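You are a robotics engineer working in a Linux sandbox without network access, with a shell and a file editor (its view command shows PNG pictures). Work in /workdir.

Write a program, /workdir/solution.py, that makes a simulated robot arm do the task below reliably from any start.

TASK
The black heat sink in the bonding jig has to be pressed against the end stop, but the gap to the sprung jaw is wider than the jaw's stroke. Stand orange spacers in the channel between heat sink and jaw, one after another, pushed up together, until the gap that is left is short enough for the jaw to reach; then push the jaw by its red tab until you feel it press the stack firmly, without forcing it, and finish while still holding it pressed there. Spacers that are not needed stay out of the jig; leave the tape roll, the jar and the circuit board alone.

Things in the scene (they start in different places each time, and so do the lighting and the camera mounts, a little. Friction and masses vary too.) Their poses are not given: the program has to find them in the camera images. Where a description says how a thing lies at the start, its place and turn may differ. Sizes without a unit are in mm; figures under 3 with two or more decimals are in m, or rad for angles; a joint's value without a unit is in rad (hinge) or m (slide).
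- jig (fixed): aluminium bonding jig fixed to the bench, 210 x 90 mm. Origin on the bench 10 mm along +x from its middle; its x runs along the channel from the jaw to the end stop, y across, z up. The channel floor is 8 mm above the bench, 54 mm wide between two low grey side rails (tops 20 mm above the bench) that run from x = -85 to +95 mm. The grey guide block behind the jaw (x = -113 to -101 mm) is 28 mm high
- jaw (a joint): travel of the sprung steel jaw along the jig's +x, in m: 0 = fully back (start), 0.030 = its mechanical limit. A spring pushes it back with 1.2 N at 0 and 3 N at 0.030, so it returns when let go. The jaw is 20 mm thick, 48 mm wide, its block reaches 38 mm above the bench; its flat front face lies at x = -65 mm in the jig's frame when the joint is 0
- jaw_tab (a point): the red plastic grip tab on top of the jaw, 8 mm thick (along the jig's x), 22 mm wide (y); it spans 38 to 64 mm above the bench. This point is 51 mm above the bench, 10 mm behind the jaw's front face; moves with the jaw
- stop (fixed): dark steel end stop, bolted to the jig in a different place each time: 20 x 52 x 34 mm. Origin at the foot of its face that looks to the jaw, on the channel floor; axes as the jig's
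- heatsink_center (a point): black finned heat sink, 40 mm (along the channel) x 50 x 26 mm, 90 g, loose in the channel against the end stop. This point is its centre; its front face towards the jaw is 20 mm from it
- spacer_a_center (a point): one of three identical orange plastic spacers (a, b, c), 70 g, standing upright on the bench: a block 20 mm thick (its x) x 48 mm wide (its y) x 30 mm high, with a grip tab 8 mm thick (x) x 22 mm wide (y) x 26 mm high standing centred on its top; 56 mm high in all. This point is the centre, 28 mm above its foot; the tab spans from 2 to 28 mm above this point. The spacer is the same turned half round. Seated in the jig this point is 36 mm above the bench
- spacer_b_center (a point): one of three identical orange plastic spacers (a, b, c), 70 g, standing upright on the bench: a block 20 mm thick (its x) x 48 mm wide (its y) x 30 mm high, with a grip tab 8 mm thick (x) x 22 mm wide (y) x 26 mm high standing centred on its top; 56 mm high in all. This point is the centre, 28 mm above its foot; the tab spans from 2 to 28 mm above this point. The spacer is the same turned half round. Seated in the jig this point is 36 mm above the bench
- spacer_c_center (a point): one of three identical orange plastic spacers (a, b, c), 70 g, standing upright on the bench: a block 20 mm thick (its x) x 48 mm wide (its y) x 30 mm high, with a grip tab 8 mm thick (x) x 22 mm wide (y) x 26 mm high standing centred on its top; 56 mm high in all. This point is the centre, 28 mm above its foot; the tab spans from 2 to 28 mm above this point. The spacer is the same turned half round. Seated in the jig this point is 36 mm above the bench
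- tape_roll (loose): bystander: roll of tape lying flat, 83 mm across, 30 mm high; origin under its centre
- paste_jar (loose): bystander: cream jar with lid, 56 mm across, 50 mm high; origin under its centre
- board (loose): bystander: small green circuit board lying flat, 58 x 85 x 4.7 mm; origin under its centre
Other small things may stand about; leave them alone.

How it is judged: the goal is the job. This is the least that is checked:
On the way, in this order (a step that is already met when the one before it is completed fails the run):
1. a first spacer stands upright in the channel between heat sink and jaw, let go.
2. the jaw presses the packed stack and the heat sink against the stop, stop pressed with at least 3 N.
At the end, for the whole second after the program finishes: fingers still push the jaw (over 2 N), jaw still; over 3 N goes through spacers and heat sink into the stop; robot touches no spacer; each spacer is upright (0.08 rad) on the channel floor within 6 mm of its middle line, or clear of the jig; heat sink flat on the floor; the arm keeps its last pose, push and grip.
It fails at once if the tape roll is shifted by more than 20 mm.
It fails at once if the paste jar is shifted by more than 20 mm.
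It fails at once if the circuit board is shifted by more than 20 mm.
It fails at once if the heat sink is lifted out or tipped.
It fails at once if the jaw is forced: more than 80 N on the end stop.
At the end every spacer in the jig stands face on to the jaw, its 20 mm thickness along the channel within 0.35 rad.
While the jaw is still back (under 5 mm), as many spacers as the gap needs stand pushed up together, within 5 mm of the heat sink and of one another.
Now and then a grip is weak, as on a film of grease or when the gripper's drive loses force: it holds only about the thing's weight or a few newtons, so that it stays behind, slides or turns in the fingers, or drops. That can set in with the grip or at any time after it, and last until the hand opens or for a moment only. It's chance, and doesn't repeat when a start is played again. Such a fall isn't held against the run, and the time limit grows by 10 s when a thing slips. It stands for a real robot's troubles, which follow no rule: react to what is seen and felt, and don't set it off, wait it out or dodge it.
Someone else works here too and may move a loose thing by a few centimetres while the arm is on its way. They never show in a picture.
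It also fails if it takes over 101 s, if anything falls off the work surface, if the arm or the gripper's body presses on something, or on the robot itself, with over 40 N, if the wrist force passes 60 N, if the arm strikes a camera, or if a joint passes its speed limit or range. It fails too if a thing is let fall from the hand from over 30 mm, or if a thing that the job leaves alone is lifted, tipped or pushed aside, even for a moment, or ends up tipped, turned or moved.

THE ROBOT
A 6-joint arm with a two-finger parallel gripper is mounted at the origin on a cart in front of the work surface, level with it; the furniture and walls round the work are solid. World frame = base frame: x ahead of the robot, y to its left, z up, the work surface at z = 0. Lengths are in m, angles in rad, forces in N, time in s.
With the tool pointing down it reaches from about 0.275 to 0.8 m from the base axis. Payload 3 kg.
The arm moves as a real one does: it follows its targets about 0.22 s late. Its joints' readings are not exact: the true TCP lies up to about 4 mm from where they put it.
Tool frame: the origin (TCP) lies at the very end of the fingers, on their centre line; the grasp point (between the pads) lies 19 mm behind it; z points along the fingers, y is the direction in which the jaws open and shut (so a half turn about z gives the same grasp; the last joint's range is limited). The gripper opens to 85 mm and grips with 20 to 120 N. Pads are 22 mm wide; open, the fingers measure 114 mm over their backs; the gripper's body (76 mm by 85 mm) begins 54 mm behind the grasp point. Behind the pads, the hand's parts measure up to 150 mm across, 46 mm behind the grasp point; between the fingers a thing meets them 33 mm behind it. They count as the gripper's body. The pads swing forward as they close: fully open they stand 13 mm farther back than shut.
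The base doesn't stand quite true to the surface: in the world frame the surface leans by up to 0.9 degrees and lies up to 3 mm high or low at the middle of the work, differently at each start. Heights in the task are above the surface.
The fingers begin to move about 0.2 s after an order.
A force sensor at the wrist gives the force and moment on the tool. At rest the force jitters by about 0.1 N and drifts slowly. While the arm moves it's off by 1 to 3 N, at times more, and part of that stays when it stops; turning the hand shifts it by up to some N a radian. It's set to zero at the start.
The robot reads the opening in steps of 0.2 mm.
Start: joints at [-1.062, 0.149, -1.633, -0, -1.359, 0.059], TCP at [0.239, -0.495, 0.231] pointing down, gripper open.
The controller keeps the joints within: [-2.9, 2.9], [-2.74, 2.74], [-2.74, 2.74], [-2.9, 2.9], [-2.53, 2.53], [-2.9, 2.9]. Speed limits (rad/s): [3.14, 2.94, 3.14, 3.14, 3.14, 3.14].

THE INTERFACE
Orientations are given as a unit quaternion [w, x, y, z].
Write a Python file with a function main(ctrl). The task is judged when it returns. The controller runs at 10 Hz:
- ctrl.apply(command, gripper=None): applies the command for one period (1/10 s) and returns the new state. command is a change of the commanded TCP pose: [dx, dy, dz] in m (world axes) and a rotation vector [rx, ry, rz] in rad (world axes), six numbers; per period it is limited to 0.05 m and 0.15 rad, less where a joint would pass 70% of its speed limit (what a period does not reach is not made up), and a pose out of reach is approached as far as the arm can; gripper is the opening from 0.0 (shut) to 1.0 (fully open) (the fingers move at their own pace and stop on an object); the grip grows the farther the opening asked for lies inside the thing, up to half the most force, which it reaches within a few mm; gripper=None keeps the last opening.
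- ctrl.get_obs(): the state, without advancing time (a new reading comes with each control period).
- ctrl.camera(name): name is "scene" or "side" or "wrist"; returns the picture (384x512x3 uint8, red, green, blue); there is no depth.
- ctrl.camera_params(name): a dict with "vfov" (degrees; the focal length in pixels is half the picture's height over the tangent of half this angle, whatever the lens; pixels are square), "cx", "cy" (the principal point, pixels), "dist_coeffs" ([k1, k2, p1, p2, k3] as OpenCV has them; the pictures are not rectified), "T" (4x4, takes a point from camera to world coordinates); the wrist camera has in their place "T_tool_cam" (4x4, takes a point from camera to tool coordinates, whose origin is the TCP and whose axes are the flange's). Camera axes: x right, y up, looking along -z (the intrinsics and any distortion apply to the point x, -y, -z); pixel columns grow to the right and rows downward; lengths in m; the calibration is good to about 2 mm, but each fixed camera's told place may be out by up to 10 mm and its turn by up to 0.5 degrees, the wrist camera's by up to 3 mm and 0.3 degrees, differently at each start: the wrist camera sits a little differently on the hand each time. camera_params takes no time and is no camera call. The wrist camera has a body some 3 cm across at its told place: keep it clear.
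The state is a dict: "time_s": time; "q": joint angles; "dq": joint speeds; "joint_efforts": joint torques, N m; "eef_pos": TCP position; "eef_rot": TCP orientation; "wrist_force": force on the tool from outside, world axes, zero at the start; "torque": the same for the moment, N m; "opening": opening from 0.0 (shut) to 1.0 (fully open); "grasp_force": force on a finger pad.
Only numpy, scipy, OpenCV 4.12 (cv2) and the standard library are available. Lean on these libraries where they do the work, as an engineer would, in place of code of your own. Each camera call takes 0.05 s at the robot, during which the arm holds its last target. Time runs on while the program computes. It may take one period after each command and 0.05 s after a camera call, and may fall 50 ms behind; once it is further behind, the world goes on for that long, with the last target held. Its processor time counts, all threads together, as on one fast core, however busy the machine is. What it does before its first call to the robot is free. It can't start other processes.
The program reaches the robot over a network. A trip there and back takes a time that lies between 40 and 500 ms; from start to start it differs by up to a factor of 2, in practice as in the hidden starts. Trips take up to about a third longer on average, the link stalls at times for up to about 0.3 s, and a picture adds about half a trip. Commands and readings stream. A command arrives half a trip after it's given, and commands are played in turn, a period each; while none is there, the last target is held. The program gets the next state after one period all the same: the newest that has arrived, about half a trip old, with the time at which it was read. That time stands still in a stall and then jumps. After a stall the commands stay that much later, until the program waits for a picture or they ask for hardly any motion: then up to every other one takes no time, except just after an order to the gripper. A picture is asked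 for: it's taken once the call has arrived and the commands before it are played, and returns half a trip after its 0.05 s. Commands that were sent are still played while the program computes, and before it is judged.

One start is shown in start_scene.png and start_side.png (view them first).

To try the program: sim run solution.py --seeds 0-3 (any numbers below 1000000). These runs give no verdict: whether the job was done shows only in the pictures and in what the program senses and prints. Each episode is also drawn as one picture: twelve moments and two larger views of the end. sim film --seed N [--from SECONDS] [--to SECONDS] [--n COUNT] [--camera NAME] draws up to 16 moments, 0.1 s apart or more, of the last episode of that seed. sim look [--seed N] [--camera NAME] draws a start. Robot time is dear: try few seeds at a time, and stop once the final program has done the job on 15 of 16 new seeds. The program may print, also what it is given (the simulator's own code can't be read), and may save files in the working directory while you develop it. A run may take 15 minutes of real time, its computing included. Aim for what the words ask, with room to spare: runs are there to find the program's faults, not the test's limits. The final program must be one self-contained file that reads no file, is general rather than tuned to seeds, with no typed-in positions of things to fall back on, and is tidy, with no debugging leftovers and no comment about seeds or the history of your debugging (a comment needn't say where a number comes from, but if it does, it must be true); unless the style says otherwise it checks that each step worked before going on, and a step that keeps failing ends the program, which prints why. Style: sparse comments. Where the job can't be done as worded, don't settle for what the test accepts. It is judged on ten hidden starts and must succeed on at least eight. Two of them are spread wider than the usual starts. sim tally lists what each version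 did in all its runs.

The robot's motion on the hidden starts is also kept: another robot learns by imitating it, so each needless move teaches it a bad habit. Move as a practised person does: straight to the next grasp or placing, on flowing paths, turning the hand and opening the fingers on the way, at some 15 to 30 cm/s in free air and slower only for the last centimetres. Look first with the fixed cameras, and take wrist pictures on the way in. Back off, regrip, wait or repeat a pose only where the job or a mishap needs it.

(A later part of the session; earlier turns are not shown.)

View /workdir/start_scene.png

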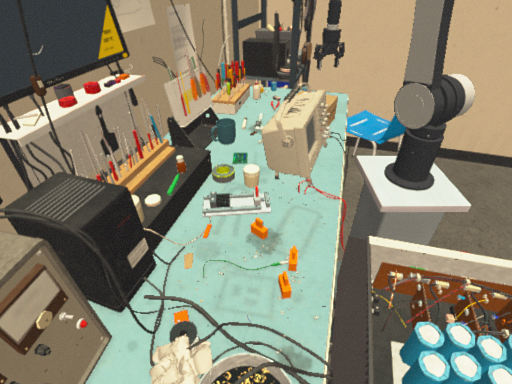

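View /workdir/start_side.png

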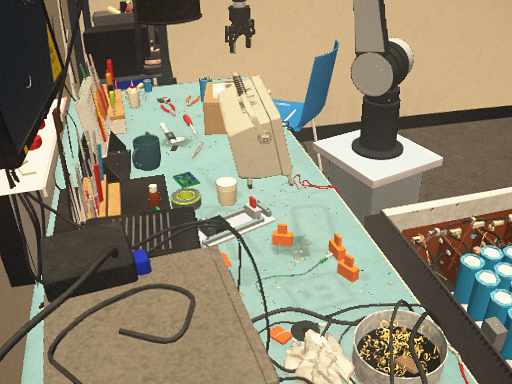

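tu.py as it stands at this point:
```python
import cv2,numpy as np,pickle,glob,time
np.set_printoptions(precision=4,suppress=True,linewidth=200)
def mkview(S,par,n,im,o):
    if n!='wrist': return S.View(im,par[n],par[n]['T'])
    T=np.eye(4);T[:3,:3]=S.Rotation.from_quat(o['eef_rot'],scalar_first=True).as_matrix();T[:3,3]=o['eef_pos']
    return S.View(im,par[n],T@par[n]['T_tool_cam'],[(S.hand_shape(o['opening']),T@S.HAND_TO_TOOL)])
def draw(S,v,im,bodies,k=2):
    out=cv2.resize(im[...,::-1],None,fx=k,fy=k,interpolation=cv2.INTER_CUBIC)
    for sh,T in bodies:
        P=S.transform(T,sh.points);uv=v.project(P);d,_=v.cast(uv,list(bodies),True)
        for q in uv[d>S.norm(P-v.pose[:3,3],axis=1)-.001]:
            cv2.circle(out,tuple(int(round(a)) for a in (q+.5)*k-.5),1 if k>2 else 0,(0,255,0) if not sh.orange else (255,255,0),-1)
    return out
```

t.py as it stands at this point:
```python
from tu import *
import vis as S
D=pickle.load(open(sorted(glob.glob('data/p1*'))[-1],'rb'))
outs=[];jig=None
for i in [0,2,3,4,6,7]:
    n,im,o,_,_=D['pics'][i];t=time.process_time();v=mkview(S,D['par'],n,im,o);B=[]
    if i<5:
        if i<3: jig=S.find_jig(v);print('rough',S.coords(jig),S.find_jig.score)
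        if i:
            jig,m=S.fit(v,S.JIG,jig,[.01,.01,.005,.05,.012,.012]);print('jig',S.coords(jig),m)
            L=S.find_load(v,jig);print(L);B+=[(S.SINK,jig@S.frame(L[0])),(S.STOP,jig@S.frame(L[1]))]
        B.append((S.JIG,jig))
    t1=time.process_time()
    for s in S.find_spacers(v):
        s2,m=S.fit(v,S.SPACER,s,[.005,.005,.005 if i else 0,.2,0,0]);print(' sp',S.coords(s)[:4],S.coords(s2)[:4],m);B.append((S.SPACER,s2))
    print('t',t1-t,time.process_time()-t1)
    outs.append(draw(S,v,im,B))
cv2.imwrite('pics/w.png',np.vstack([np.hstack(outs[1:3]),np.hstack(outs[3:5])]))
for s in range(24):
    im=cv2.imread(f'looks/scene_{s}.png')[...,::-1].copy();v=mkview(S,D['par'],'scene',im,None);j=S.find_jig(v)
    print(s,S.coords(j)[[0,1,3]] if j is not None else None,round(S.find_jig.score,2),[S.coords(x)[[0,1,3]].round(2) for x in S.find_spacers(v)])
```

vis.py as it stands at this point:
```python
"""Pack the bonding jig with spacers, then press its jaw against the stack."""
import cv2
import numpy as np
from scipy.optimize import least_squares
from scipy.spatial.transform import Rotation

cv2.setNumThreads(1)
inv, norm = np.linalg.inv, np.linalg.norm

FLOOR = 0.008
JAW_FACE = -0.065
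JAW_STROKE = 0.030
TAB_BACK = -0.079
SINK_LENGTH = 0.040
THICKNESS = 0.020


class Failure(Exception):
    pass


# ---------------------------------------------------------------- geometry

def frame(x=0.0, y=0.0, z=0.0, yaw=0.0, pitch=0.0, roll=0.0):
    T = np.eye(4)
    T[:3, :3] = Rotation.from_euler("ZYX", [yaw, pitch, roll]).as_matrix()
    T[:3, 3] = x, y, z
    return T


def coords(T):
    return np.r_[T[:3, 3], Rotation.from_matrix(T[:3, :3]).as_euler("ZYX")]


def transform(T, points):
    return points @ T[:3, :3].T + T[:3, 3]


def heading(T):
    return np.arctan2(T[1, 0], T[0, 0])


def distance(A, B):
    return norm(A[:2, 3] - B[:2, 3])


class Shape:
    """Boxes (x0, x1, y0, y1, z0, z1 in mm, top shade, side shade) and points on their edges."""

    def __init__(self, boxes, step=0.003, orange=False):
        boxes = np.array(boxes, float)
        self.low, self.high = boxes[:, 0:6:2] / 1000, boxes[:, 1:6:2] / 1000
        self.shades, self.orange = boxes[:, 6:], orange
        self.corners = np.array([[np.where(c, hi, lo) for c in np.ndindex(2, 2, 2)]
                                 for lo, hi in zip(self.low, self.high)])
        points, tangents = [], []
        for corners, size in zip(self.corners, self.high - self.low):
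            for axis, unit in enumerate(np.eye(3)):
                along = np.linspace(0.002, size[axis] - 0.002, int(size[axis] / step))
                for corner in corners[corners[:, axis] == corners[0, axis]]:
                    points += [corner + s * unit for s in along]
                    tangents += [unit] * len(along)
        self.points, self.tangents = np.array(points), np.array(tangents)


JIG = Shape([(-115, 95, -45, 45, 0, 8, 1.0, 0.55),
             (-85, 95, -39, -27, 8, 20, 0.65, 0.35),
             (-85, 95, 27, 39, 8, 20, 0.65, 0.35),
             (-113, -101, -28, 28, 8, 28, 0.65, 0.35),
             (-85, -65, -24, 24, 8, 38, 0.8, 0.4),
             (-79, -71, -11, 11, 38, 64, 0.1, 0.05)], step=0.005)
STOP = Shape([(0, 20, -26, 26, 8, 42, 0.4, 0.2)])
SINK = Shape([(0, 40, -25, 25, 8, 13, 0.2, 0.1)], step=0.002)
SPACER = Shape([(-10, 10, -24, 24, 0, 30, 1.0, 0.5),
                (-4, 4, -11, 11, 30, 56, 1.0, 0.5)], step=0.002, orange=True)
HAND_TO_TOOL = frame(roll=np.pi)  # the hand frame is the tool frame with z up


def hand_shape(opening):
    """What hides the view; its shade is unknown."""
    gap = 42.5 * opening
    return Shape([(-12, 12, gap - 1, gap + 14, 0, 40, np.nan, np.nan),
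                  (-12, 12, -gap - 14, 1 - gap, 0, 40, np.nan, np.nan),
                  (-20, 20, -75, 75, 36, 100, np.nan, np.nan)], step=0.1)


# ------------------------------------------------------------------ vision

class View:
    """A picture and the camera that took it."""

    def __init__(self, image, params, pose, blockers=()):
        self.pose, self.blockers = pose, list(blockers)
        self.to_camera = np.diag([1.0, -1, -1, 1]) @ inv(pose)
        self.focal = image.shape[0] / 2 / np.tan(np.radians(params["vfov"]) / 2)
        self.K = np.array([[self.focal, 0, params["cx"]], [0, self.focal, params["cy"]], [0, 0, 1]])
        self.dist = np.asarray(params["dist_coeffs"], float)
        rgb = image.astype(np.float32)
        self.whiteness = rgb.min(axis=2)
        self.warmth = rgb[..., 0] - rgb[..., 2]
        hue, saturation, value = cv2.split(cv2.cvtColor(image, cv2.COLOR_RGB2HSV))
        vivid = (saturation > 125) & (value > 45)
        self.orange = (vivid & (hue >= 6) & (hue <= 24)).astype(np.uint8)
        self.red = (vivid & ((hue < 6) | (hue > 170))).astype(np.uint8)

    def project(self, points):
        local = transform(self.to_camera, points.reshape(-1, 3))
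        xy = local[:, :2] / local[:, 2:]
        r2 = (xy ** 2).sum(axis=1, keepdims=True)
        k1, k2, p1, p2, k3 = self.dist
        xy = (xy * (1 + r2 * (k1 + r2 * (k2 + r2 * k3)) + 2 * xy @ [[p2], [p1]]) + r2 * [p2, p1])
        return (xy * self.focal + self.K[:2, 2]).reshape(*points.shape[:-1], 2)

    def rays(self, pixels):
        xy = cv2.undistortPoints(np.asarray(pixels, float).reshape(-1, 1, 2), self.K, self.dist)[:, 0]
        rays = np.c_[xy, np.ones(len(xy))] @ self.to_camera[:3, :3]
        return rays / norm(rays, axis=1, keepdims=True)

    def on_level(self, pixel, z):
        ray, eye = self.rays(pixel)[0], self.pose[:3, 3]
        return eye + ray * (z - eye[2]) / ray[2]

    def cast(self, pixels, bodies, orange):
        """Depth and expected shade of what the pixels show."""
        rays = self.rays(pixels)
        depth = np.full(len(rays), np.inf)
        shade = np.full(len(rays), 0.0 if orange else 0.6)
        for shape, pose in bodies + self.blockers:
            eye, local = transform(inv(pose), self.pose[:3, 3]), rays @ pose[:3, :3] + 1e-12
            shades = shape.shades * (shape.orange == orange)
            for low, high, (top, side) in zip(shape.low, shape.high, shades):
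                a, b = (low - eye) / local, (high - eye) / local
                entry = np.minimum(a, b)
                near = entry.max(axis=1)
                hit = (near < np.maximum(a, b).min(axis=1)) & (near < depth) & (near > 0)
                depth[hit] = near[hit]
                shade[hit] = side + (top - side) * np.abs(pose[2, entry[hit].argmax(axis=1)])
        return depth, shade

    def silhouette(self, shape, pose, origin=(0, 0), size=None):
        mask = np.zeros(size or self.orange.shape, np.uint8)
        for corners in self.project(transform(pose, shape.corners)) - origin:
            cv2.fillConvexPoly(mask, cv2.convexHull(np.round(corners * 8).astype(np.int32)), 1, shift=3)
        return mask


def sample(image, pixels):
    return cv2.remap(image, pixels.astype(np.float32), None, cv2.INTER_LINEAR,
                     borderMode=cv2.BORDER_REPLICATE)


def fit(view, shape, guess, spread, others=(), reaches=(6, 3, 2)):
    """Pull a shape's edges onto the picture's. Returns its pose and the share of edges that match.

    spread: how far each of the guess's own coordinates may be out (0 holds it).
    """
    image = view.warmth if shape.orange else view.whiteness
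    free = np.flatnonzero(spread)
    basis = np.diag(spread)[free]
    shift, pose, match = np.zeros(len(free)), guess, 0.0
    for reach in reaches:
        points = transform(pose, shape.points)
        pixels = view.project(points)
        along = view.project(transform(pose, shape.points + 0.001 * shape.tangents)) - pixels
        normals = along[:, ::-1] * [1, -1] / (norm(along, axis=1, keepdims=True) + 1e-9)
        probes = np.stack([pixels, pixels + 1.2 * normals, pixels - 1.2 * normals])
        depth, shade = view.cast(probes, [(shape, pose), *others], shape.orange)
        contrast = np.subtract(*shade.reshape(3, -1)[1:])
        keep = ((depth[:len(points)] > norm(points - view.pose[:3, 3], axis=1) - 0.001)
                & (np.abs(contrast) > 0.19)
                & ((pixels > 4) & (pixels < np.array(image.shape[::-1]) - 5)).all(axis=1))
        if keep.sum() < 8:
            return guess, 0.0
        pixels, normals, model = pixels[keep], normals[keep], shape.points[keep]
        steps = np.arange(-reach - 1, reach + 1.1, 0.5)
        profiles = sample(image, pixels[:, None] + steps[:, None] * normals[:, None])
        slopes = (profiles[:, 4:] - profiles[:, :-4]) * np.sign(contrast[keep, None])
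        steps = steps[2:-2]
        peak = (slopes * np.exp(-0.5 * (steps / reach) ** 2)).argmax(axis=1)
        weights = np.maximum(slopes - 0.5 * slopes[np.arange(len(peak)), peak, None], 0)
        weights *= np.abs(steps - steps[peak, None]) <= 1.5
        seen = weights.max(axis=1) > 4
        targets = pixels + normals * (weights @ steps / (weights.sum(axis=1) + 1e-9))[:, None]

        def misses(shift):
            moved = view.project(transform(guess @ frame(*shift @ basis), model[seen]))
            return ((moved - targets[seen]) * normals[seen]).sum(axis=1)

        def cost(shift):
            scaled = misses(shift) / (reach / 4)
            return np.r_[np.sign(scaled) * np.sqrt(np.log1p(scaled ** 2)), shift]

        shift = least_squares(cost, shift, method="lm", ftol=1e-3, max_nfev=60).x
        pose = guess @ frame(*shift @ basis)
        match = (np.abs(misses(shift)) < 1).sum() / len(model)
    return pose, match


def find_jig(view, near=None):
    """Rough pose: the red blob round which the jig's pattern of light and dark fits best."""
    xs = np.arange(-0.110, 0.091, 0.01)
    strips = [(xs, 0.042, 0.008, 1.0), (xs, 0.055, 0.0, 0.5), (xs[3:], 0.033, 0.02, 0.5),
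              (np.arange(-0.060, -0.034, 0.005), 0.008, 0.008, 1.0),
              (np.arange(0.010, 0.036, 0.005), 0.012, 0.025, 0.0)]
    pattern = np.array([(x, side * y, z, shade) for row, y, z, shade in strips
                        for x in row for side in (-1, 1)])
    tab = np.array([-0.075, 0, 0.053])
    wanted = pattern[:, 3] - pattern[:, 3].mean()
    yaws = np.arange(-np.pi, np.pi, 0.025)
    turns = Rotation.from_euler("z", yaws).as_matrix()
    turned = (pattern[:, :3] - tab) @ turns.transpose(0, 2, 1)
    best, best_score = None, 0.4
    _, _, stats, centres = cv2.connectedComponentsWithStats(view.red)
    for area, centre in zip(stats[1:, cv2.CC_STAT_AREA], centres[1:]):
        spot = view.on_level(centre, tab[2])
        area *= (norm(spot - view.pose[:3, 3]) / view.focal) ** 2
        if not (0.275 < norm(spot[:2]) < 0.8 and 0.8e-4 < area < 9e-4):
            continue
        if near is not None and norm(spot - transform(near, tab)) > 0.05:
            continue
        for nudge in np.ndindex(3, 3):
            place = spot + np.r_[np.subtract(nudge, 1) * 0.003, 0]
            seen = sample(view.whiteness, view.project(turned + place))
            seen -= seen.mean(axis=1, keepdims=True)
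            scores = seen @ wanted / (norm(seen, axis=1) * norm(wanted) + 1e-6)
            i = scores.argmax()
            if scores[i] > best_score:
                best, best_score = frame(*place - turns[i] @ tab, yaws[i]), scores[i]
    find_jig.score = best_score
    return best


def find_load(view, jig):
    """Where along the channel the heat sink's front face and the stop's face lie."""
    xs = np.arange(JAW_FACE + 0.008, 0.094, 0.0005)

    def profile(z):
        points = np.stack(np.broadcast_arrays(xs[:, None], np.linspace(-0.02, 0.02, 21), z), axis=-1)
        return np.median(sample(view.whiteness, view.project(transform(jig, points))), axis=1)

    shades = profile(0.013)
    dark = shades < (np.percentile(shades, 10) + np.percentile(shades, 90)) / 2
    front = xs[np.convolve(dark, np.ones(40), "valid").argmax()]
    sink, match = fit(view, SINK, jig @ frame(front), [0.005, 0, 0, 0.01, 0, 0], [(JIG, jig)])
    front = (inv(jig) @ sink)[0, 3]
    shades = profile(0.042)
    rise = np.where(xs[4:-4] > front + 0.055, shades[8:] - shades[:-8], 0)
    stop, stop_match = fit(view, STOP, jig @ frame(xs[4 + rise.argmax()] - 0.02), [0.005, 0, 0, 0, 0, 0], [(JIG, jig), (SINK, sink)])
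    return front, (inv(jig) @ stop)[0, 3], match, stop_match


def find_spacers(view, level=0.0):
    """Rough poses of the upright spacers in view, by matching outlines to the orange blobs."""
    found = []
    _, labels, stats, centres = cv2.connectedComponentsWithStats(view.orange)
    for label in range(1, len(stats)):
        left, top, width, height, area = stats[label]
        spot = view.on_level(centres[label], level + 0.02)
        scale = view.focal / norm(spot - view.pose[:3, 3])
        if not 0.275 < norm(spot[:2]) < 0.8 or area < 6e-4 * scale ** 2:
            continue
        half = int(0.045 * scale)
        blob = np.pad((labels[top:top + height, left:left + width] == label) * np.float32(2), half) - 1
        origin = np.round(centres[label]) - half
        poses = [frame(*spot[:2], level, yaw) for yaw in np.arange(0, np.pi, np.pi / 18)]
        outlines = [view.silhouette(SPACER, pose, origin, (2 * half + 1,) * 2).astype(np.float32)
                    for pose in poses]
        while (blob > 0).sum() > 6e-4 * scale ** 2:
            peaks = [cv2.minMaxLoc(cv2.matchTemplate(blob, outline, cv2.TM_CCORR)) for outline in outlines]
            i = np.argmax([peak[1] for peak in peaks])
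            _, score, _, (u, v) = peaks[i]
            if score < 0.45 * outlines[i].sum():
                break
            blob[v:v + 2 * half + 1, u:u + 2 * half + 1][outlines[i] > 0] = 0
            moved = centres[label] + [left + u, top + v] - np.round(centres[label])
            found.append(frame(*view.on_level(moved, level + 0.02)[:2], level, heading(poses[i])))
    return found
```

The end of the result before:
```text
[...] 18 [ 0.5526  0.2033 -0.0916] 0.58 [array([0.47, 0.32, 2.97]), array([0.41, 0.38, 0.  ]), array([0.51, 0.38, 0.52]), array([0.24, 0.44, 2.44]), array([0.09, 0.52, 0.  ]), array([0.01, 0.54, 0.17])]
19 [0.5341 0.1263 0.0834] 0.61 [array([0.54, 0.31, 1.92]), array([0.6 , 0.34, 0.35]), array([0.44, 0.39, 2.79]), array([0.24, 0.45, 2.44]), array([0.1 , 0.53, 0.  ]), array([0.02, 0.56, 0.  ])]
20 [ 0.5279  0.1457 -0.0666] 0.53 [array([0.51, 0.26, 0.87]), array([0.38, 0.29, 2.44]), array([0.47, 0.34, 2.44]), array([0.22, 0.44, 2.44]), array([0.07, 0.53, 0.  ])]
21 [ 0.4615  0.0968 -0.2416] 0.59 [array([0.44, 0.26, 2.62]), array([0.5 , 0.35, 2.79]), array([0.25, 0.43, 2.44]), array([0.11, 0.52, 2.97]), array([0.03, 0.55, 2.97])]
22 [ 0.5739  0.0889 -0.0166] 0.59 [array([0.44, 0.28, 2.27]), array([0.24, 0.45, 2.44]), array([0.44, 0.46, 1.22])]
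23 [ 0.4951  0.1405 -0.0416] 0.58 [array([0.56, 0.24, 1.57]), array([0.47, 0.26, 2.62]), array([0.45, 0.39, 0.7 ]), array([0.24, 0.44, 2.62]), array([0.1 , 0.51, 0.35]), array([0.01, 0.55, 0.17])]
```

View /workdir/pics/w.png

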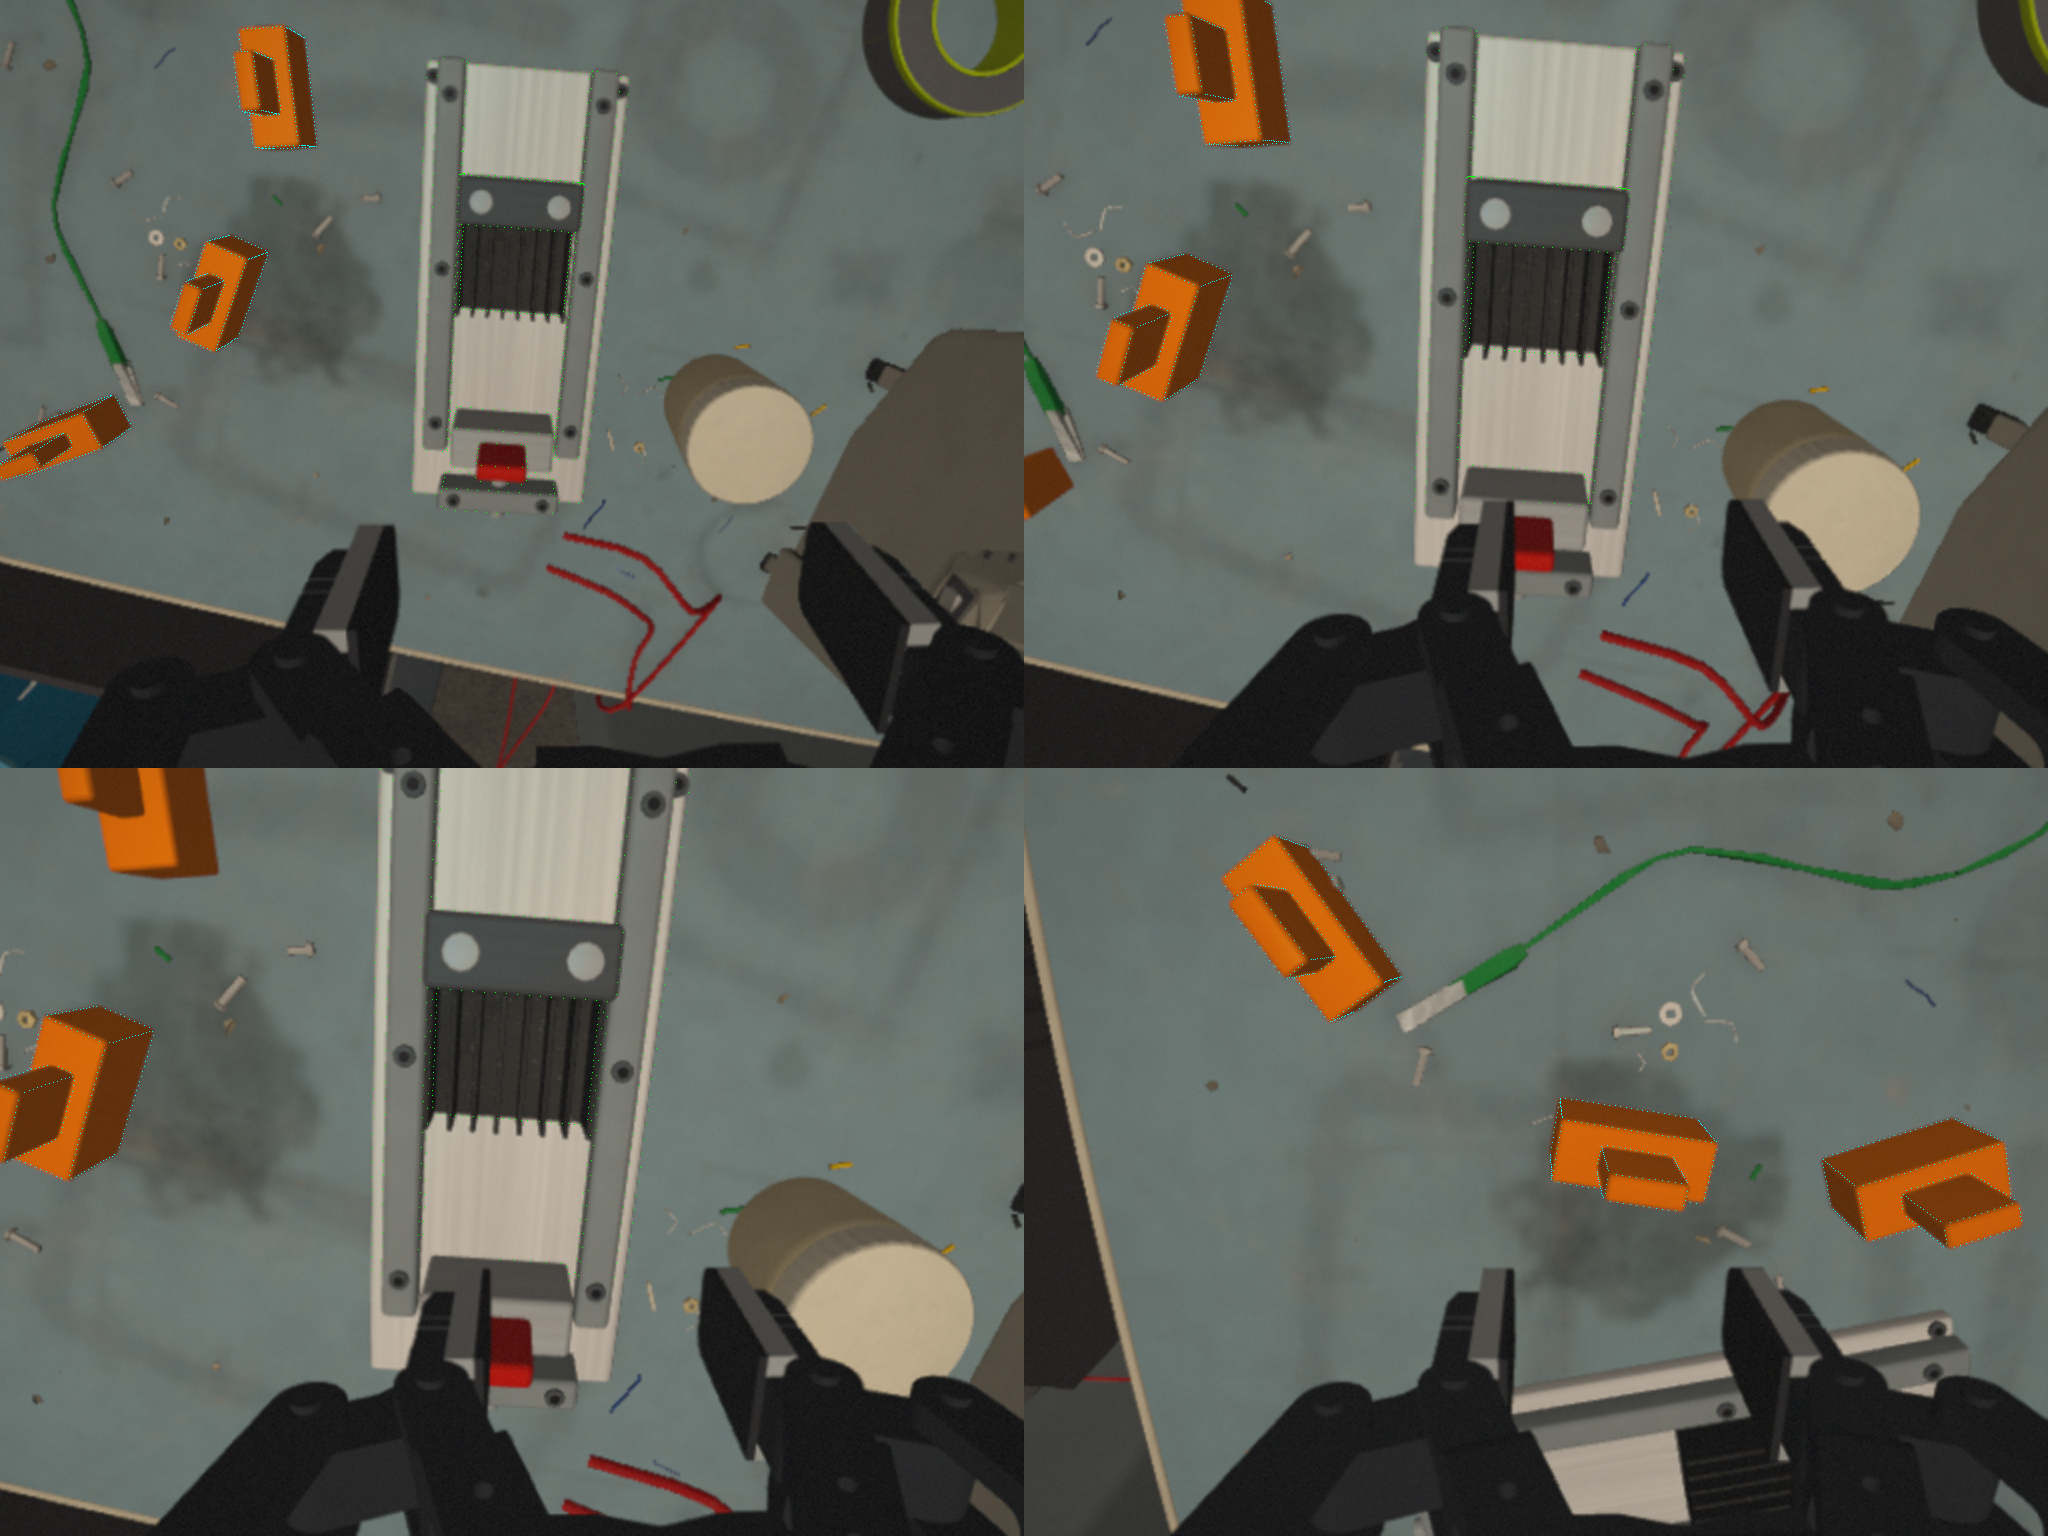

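```bash
cd /workdir; cat > t.py <<'E'
from tu import *
import vis as S
D=pickle.load(open(sorted(glob.glob('data/p1*'))[-1],'rb'))
outs=[]
for i,g in [(6,(.5248,.3309,0,1.142)),(7,(.448,.4222,0,.33)),(7,(.522,.3309,0,1.14))]:
    n,im,o,_,_=D['pics'][i];v=mkview(S,D['par'],n,im,o)
    s,m=S.fit(v,S.SPACER,S.frame(*g),[.005,.005,.005,.2,0,0]);c=(v.project(S.transform(s,np.array([0,0,.03])))*6).astype(int)
    outs.append(draw(S,v,im,[(S.SPACER,s)],6)[c[1]-330:c[1]+330,c[0]-330:c[0]+330])
n,im,o,_,_=D['pics'][3];v=mkview(S,D['par'],n,im,o);jig=S.frame(0.5238,0.1973,0.0038,-0.0744)
jig,m=S.fit(v,S.JIG,jig,[.01,.01,.005,.05,.012,.012]);L=S.find_load(v,jig)
a=draw(S,v,im,[(S.JIG,jig),(S.SINK,jig@S.frame(L[0])),(S.STOP,jig@S.frame(L[1]))],6)
cv2.imwrite('pics/w.png',np.vstack([np.hstack(outs),np.hstack([a[30:930,1080:2070],a[930:1830,1080:2070]])]))
E
python t.py
```

View /workdir/pics/w.png

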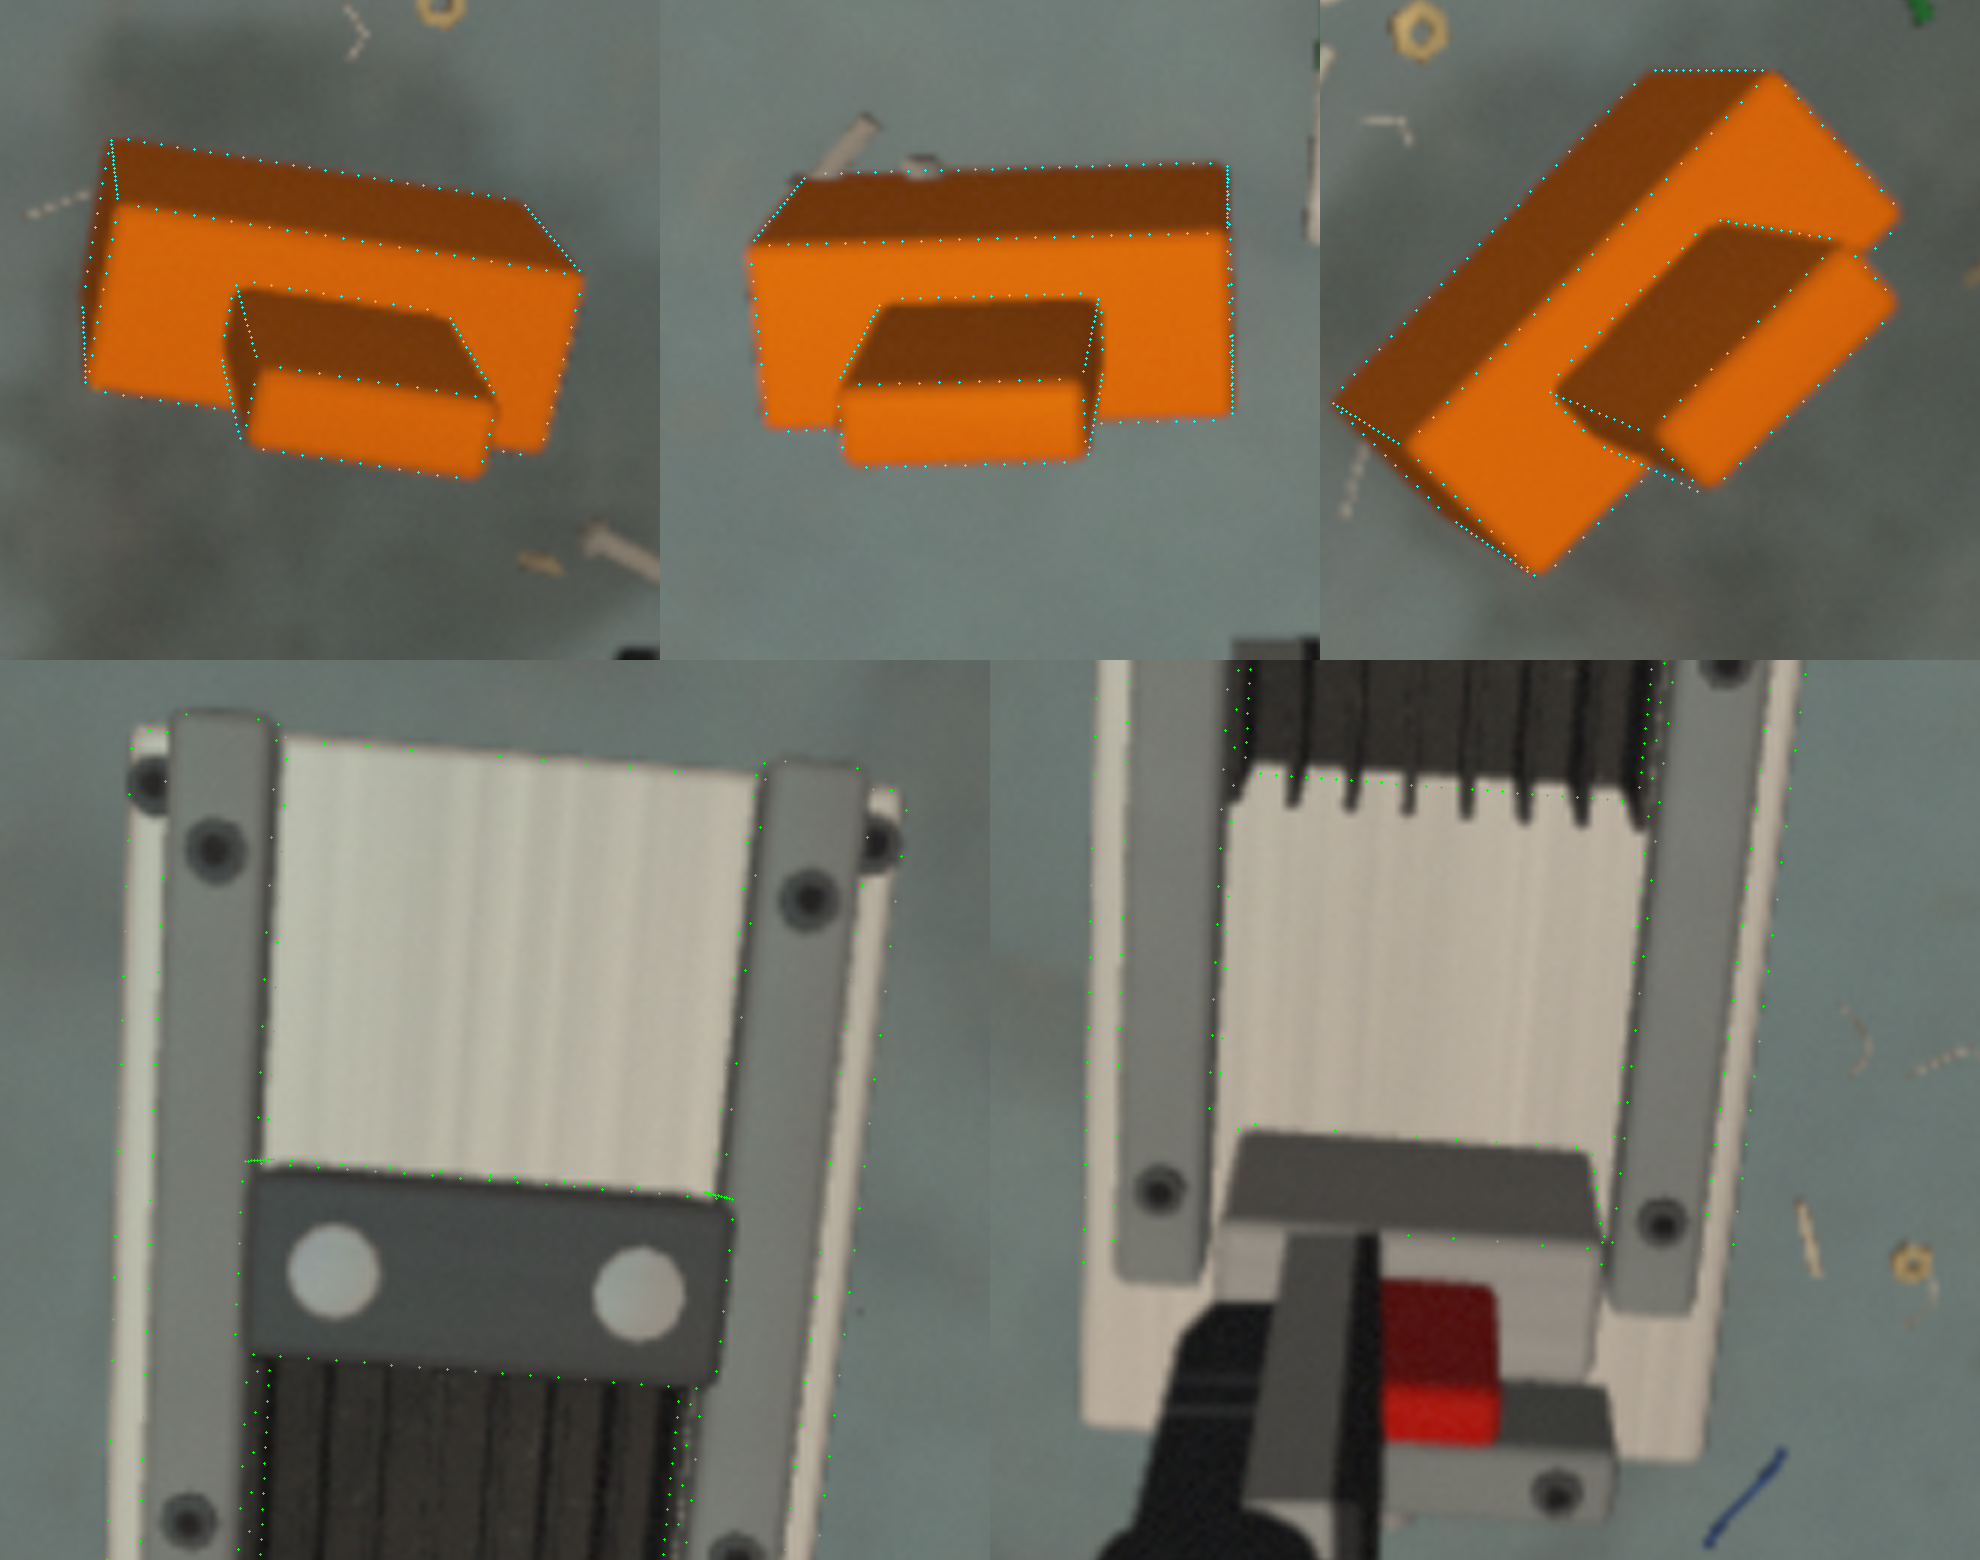

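```bash
cd /workdir; python - <<'E'
s=open('vis.py').read()
a=s.index('class Shape:');b=s.index('JIG = Shape')
s=s[:a]+'''class Shape:
    """Boxes (x0, x1, y0, y1, z0, z1, edge radius in mm; top and side shade) and points on their edges."""

    def __init__(self, boxes, step=0.003, orange=False):
        boxes = np.array(boxes, float)
        self.low, self.high = boxes[:, 0:6:2] / 1000, boxes[:, 1:6:2] / 1000
        self.shades, self.orange = boxes[:, 7:], orange
        self.corners = np.array([[np.where(c, hi, lo) for c in np.ndindex(2, 2, 2)]
                                 for lo, hi in zip(self.low, self.high)])
        edges = []
        for corners, radius in zip(self.corners, boxes[:, 6] / 1000):
            for axis, unit in enumerate(np.eye(3)):
                length = np.ptp(corners[:, axis])
                for corner in corners[corners[:, axis] == corners[0, axis]]:
                    faces = np.delete(np.diag(np.sign(corner - corners.mean(axis=0))), axis, 0)
                    edges += [(corner + s * unit, unit, *faces, [radius] * 3)
                              for s in np.linspace(0.002, length - 0.002, int(length / step))]
        edges = np.reshape(edges, (-1, 5, 3))
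        self.points, self.tangents, self.faces, self.radii = edges[:, 0], edges[:, 1], edges[:, 2:4], edges[:, 4]

    def rounded(self, eye):
        """Where the rounded edges appear to lie, seen from eye."""
        facing = np.einsum("nij,nj->ni", self.faces, eye - self.points)
        mix = np.where(facing.prod(axis=1, keepdims=True) < 0, np.abs(facing[:, ::-1]), 1.0)
        mix /= norm(mix, axis=1, keepdims=True)
        return self.points + self.radii * np.einsum("ni,nij->nj", mix - 1, self.faces)


'''+s[b:]
a=s.index('JIG = Shape');b=s.index('HAND_TO_TOOL')
s=s[:a]+'''JIG = Shape([(-115, 95, -45, 45, 0, 8, 1, 1.0, 0.55),
             (-85, 95, -39, -27, 8, 20, 1, 0.65, 0.35),
             (-85, 95, 27, 39, 8, 20, 1, 0.65, 0.35),
             (-113, -101, -28, 28, 8, 28, 1, 0.65, 0.35),
             (-85, -65, -24, 24, 8, 38, 1, 0.8, 0.4),
             (-79, -71, -11, 11, 38, 64, 1, 0.1, 0.05)], step=0.005)
STOP = Shape([(0, 20, -26, 26, 8, 42, 1, 0.4, 0.2)])
SINK = Shape([(0, 40, -25, 25, 8, 13, 0, 0.2, 0.1)], step=0.002)
SPACER = Shape([(-10, 10, -24, 24, 0, 30, 1, 1.0, 0.5),
                (-4, 4, -11, 11, 30, 56, 1, 1.0, 0.5)], step=0.002, orange=True)
'''+s[b:]
s=s.replace('np.nan, np.nan','0, np.nan, np.nan')
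s=s.replace("pixels, normals, model = pixels[keep], normals[keep], shape.points[keep]","model = shape.rounded(transform(inv(pose), view.pose[:3, 3]))[keep]\n        pixels, normals = view.project(transform(pose, model)), normals[keep]")
s=s.replace("        match = (np.abs(misses(shift)) < 1)","        fit.dbg=(model[seen],misses(shift),np.flatnonzero(keep)[seen],np.sign(contrast[keep][seen]))\n        match = (np.abs(misses(shift)) < 1)")
open('vis.py','w').write(s)
E
cat > t.py <<'E'
from tu import *
import vis as S
D=pickle.load(open(sorted(glob.glob('data/p1*'))[-1],'rb'))
V={i:mkview(S,D['par'],*D['pics'][i][:3]) for i in [2,3,4,6,7,8]}
for r1,r2 in [(0.5,.5),(1,1),(1.5,1.5),(1,2),(2,2)]:
    sh=S.Shape([(-10, 10, -24, 24, 0, 30, r1, 1.0, 0.5),(-4, 4, -11, 11, 30, 56, r2, 1.0, 0.5)], step=0.002, orange=True)
    print(r1,r2)
    for i in [2,3,6,7]:
        for s in S.find_spacers(V[i],.003):
            s,m=S.fit(V[i],sh,s,[.005,.005,.02,.2,0,0],reaches=(6,3,2,2));print('  ',i,S.coords(s)[:4],round(m,2),np.median(abs(S.fit.dbg[1])).round(3))
for i in [2,3,4]:
    jig,m=S.fit(V[i],S.JIG,S.frame(0.5238,0.1973,0.0038,-0.0744),[.01,.01,.005,.05,.012,.012]);print(S.coords(jig),m)
    P,r,ix,sg=S.fit.dbg
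    key=np.c_[S.JIG.points[ix]*1000*(1-S.JIG.tangents[ix])+999*S.JIG.tangents[ix]].round()
    for k in np.unique(key,axis=0):
        mm=(key==k).all(1)
        if mm.sum()>3: print('    ',k,mm.sum(),np.median((r*sg)[mm]).round(2))
E
python t.py
```

```text
0.5 0.5
   2 [ 0.6101  0.3016 -0.0039  1.6128] 0.92 0.319
   2 [ 0.5197  0.3377 -0.003   1.135 ] 0.99 0.245
   2 [ 0.4459  0.429  -0.0019  0.3471] 0.97 0.233
   3 [ 0.61    0.3015 -0.002   1.6192] 0.89 0.318
   3 [ 0.5197  0.337  -0.0002  1.1342] 0.99 0.27
   6 [0.4512 0.4221 0.0015 0.3291] 0.94 0.292
   6 [0.5248 0.3314 0.0023 1.142 ] 0.94 0.258
   6 [0.6146 0.2955 0.0015 1.6151] 0.98 0.259
   7 [0.5221 0.3314 0.0029 1.141 ] 0.95 0.318
   7 [0.4491 0.4217 0.0029 0.3263] 0.97 0.27
1 1
   2 [ 0.61    0.301  -0.002   1.6133] 0.91 0.309
   2 [ 0.52    0.3367 -0.0008  1.1376] 1.0 0.205
   2 [ 0.4466  0.4277 -0.0001  0.3467] 0.97 0.214
   3 [ 0.6098  0.3007 -0.0001  1.6161] 0.89 0.318
   3 [0.5201 0.336  0.0015 1.1377] 0.98 0.233
   6 [0.4517 0.422  0.003  0.3278] 0.93 0.288
   6 [0.5247 0.3319 0.0036 1.1428] 0.94 0.214
   6 [0.614  0.2963 0.003  1.6177] 0.98 0.232
   7 [0.5221 0.3319 0.0041 1.1422] 0.96 0.249
   7 [0.4495 0.4217 0.0042 0.3252] 0.96 0.29
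1.5 1.5
   2 [ 0.6098  0.3003 -0.0001  1.613 ] 0.9 0.306
   2 [0.5204 0.3356 0.0016 1.1397] 1.0 0.196
   2 [0.4473 0.4265 0.0014 0.3469] 0.94 0.208
   3 [0.6097 0.2999 0.0016 1.6116] 0.88 0.296
   3 [0.5205 0.3349 0.0034 1.1419] 0.98 0.253
   6 [0.4522 0.4219 0.0046 0.3259] 0.93 0.312
   6 [0.5247 0.3324 0.005  1.1444] 0.95 0.197
   6 [0.6133 0.297  0.0044 1.6217] 0.98 0.188
   7 [0.5222 0.3324 0.0052 1.1437] 0.94 0.218
   7 [0.45   0.4217 0.0056 0.3241] 0.96 0.279
1 2
   2 [ 0.6098  0.3005 -0.0006  1.614 ] 0.91 0.365
   2 [0.5203 0.3361 0.0005 1.1391] 0.99 0.178
   2 [ 0.4467  0.4276 -0.0002  0.3459] 0.96 0.227
   3 [0.6096 0.2996 0.0024 1.6149] 0.89 0.334
   3 [0.5204 0.3353 0.0029 1.1387] 0.98 0.234
   6 [0.4521 0.4219 0.0042 0.3274] 0.92 0.375
   6 [0.5247 0.3321 0.0041 1.1441] 0.96 0.231
   6 [0.6138 0.2964 0.0031 1.6222] 0.91 0.263
   7 [0.5221 0.332  0.0041 1.1439] 0.91 0.244
   7 [0.4498 0.4217 0.005  0.3252] 0.94 0.279
2 2
   2 [0.6097 0.2997 0.0018 1.611 ] 0.89 0.328
   2 [0.5209 0.3345 0.0041 1.1423] 0.99 0.213
   2 [0.4479 0.4253 0.0029 0.3474] 0.92 0.215
   3 [0.6095 0.2992 0.0033 1.6081] 0.87 0.325
   3 [0.521  0.3338 0.0055 1.1459] 0.98 0.251
   6 [0.4527 0.4218 0.0062 0.3226] 0.92 0.396
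   6 [0.5247 0.3328 0.0062 1.1467] 0.95 0.283
   6 [0.6125 0.2979 0.0059 1.626 ] 0.98 0.223
   7 [0.5222 0.3329 0.0063 1.1462] 0.95 0.22
   7 [0.4506 0.4217 0.007  0.322 ] 0.95 0.301
[ 0.524   0.1976  0.003  -0.0768  0.0005  0.0147] 0.8415841584158416
     [-115.  999.    8.] 6 -0.37
     [-101.  -28.  999.] 4 -1.46
     [-101.   28.  999.] 4 -1.52
     [-101.  999.    8.] 6 0.78
     [-101.  999.   28.] 11 -0.05
     [-85. 999.  20.] 4 0.28
     [-85. 999.  38.] 4 0.08
     [-79. 999.  64.] 4 0.59
     [-71. -11. 999.] 5 0.56
     [-71.  11. 999.] 5 0.01
     [-71. 999.  38.] 4 0.05
     [-65. -24. 999.] 4 0.42
     [-65.  24. 999.] 6 0.31
     [-65. 999.   8.] 9 0.6
     [-65. 999.  38.] 9 -0.04
     [ 95. 999.   8.] 12 0.06
     [999. -45.   8.] 41 -0.78
     [999. -39.  20.] 36 -0.13
     [999. -27.   8.] 30 -0.04
     [999. -27.  20.] 33 -0.88
     [999.  27.   8.] 24 0.24
     [999.  27.  20.] 24 -0.83
     [999.  39.  20.] 35 -0.53
     [999.  45.   8.] 41 -0.3
[ 0.5239  0.1973  0.0044 -0.0746  0.0031  0.    ] 0.6973684210526315
     [-65. -24. 999.] 4 0.25
     [-65. 999.   8.] 8 0.16
     [-65. 999.  38.] 5 0.92
     [ 95. 999.   8.] 12 0.04
     [999. -45.   8.] 34 -1.34
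     [999. -39.  20.] 33 -0.02
     [999. -27.   8.] 24 0.05
     [999. -27.  20.] 34 -0.64
     [999.  27.   8.] 20 0.22
     [999.  27.  20.] 31 -1.17
     [999.  39.  20.] 34 -0.1
     [999.  45.   8.] 36 -0.49
[ 0.5238  0.1972  0.0043 -0.0746  0.0034 -0.01  ] 0.7154150197628458
     [-65. 999.   8.] 5 -0.01
     [999. -45.   8.] 31 -1.56
     [999. -39.  20.] 30 -0.1
     [999. -27.   8.] 20 0.18
     [999. -27.  20.] 27 -0.49
     [999.  27.   8.] 16 0.43
     [999.  27.  20.] 28 -0.79
     [999.  39.  20.] 31 -0.01
     [999.  45.   8.] 32 -0.27
```

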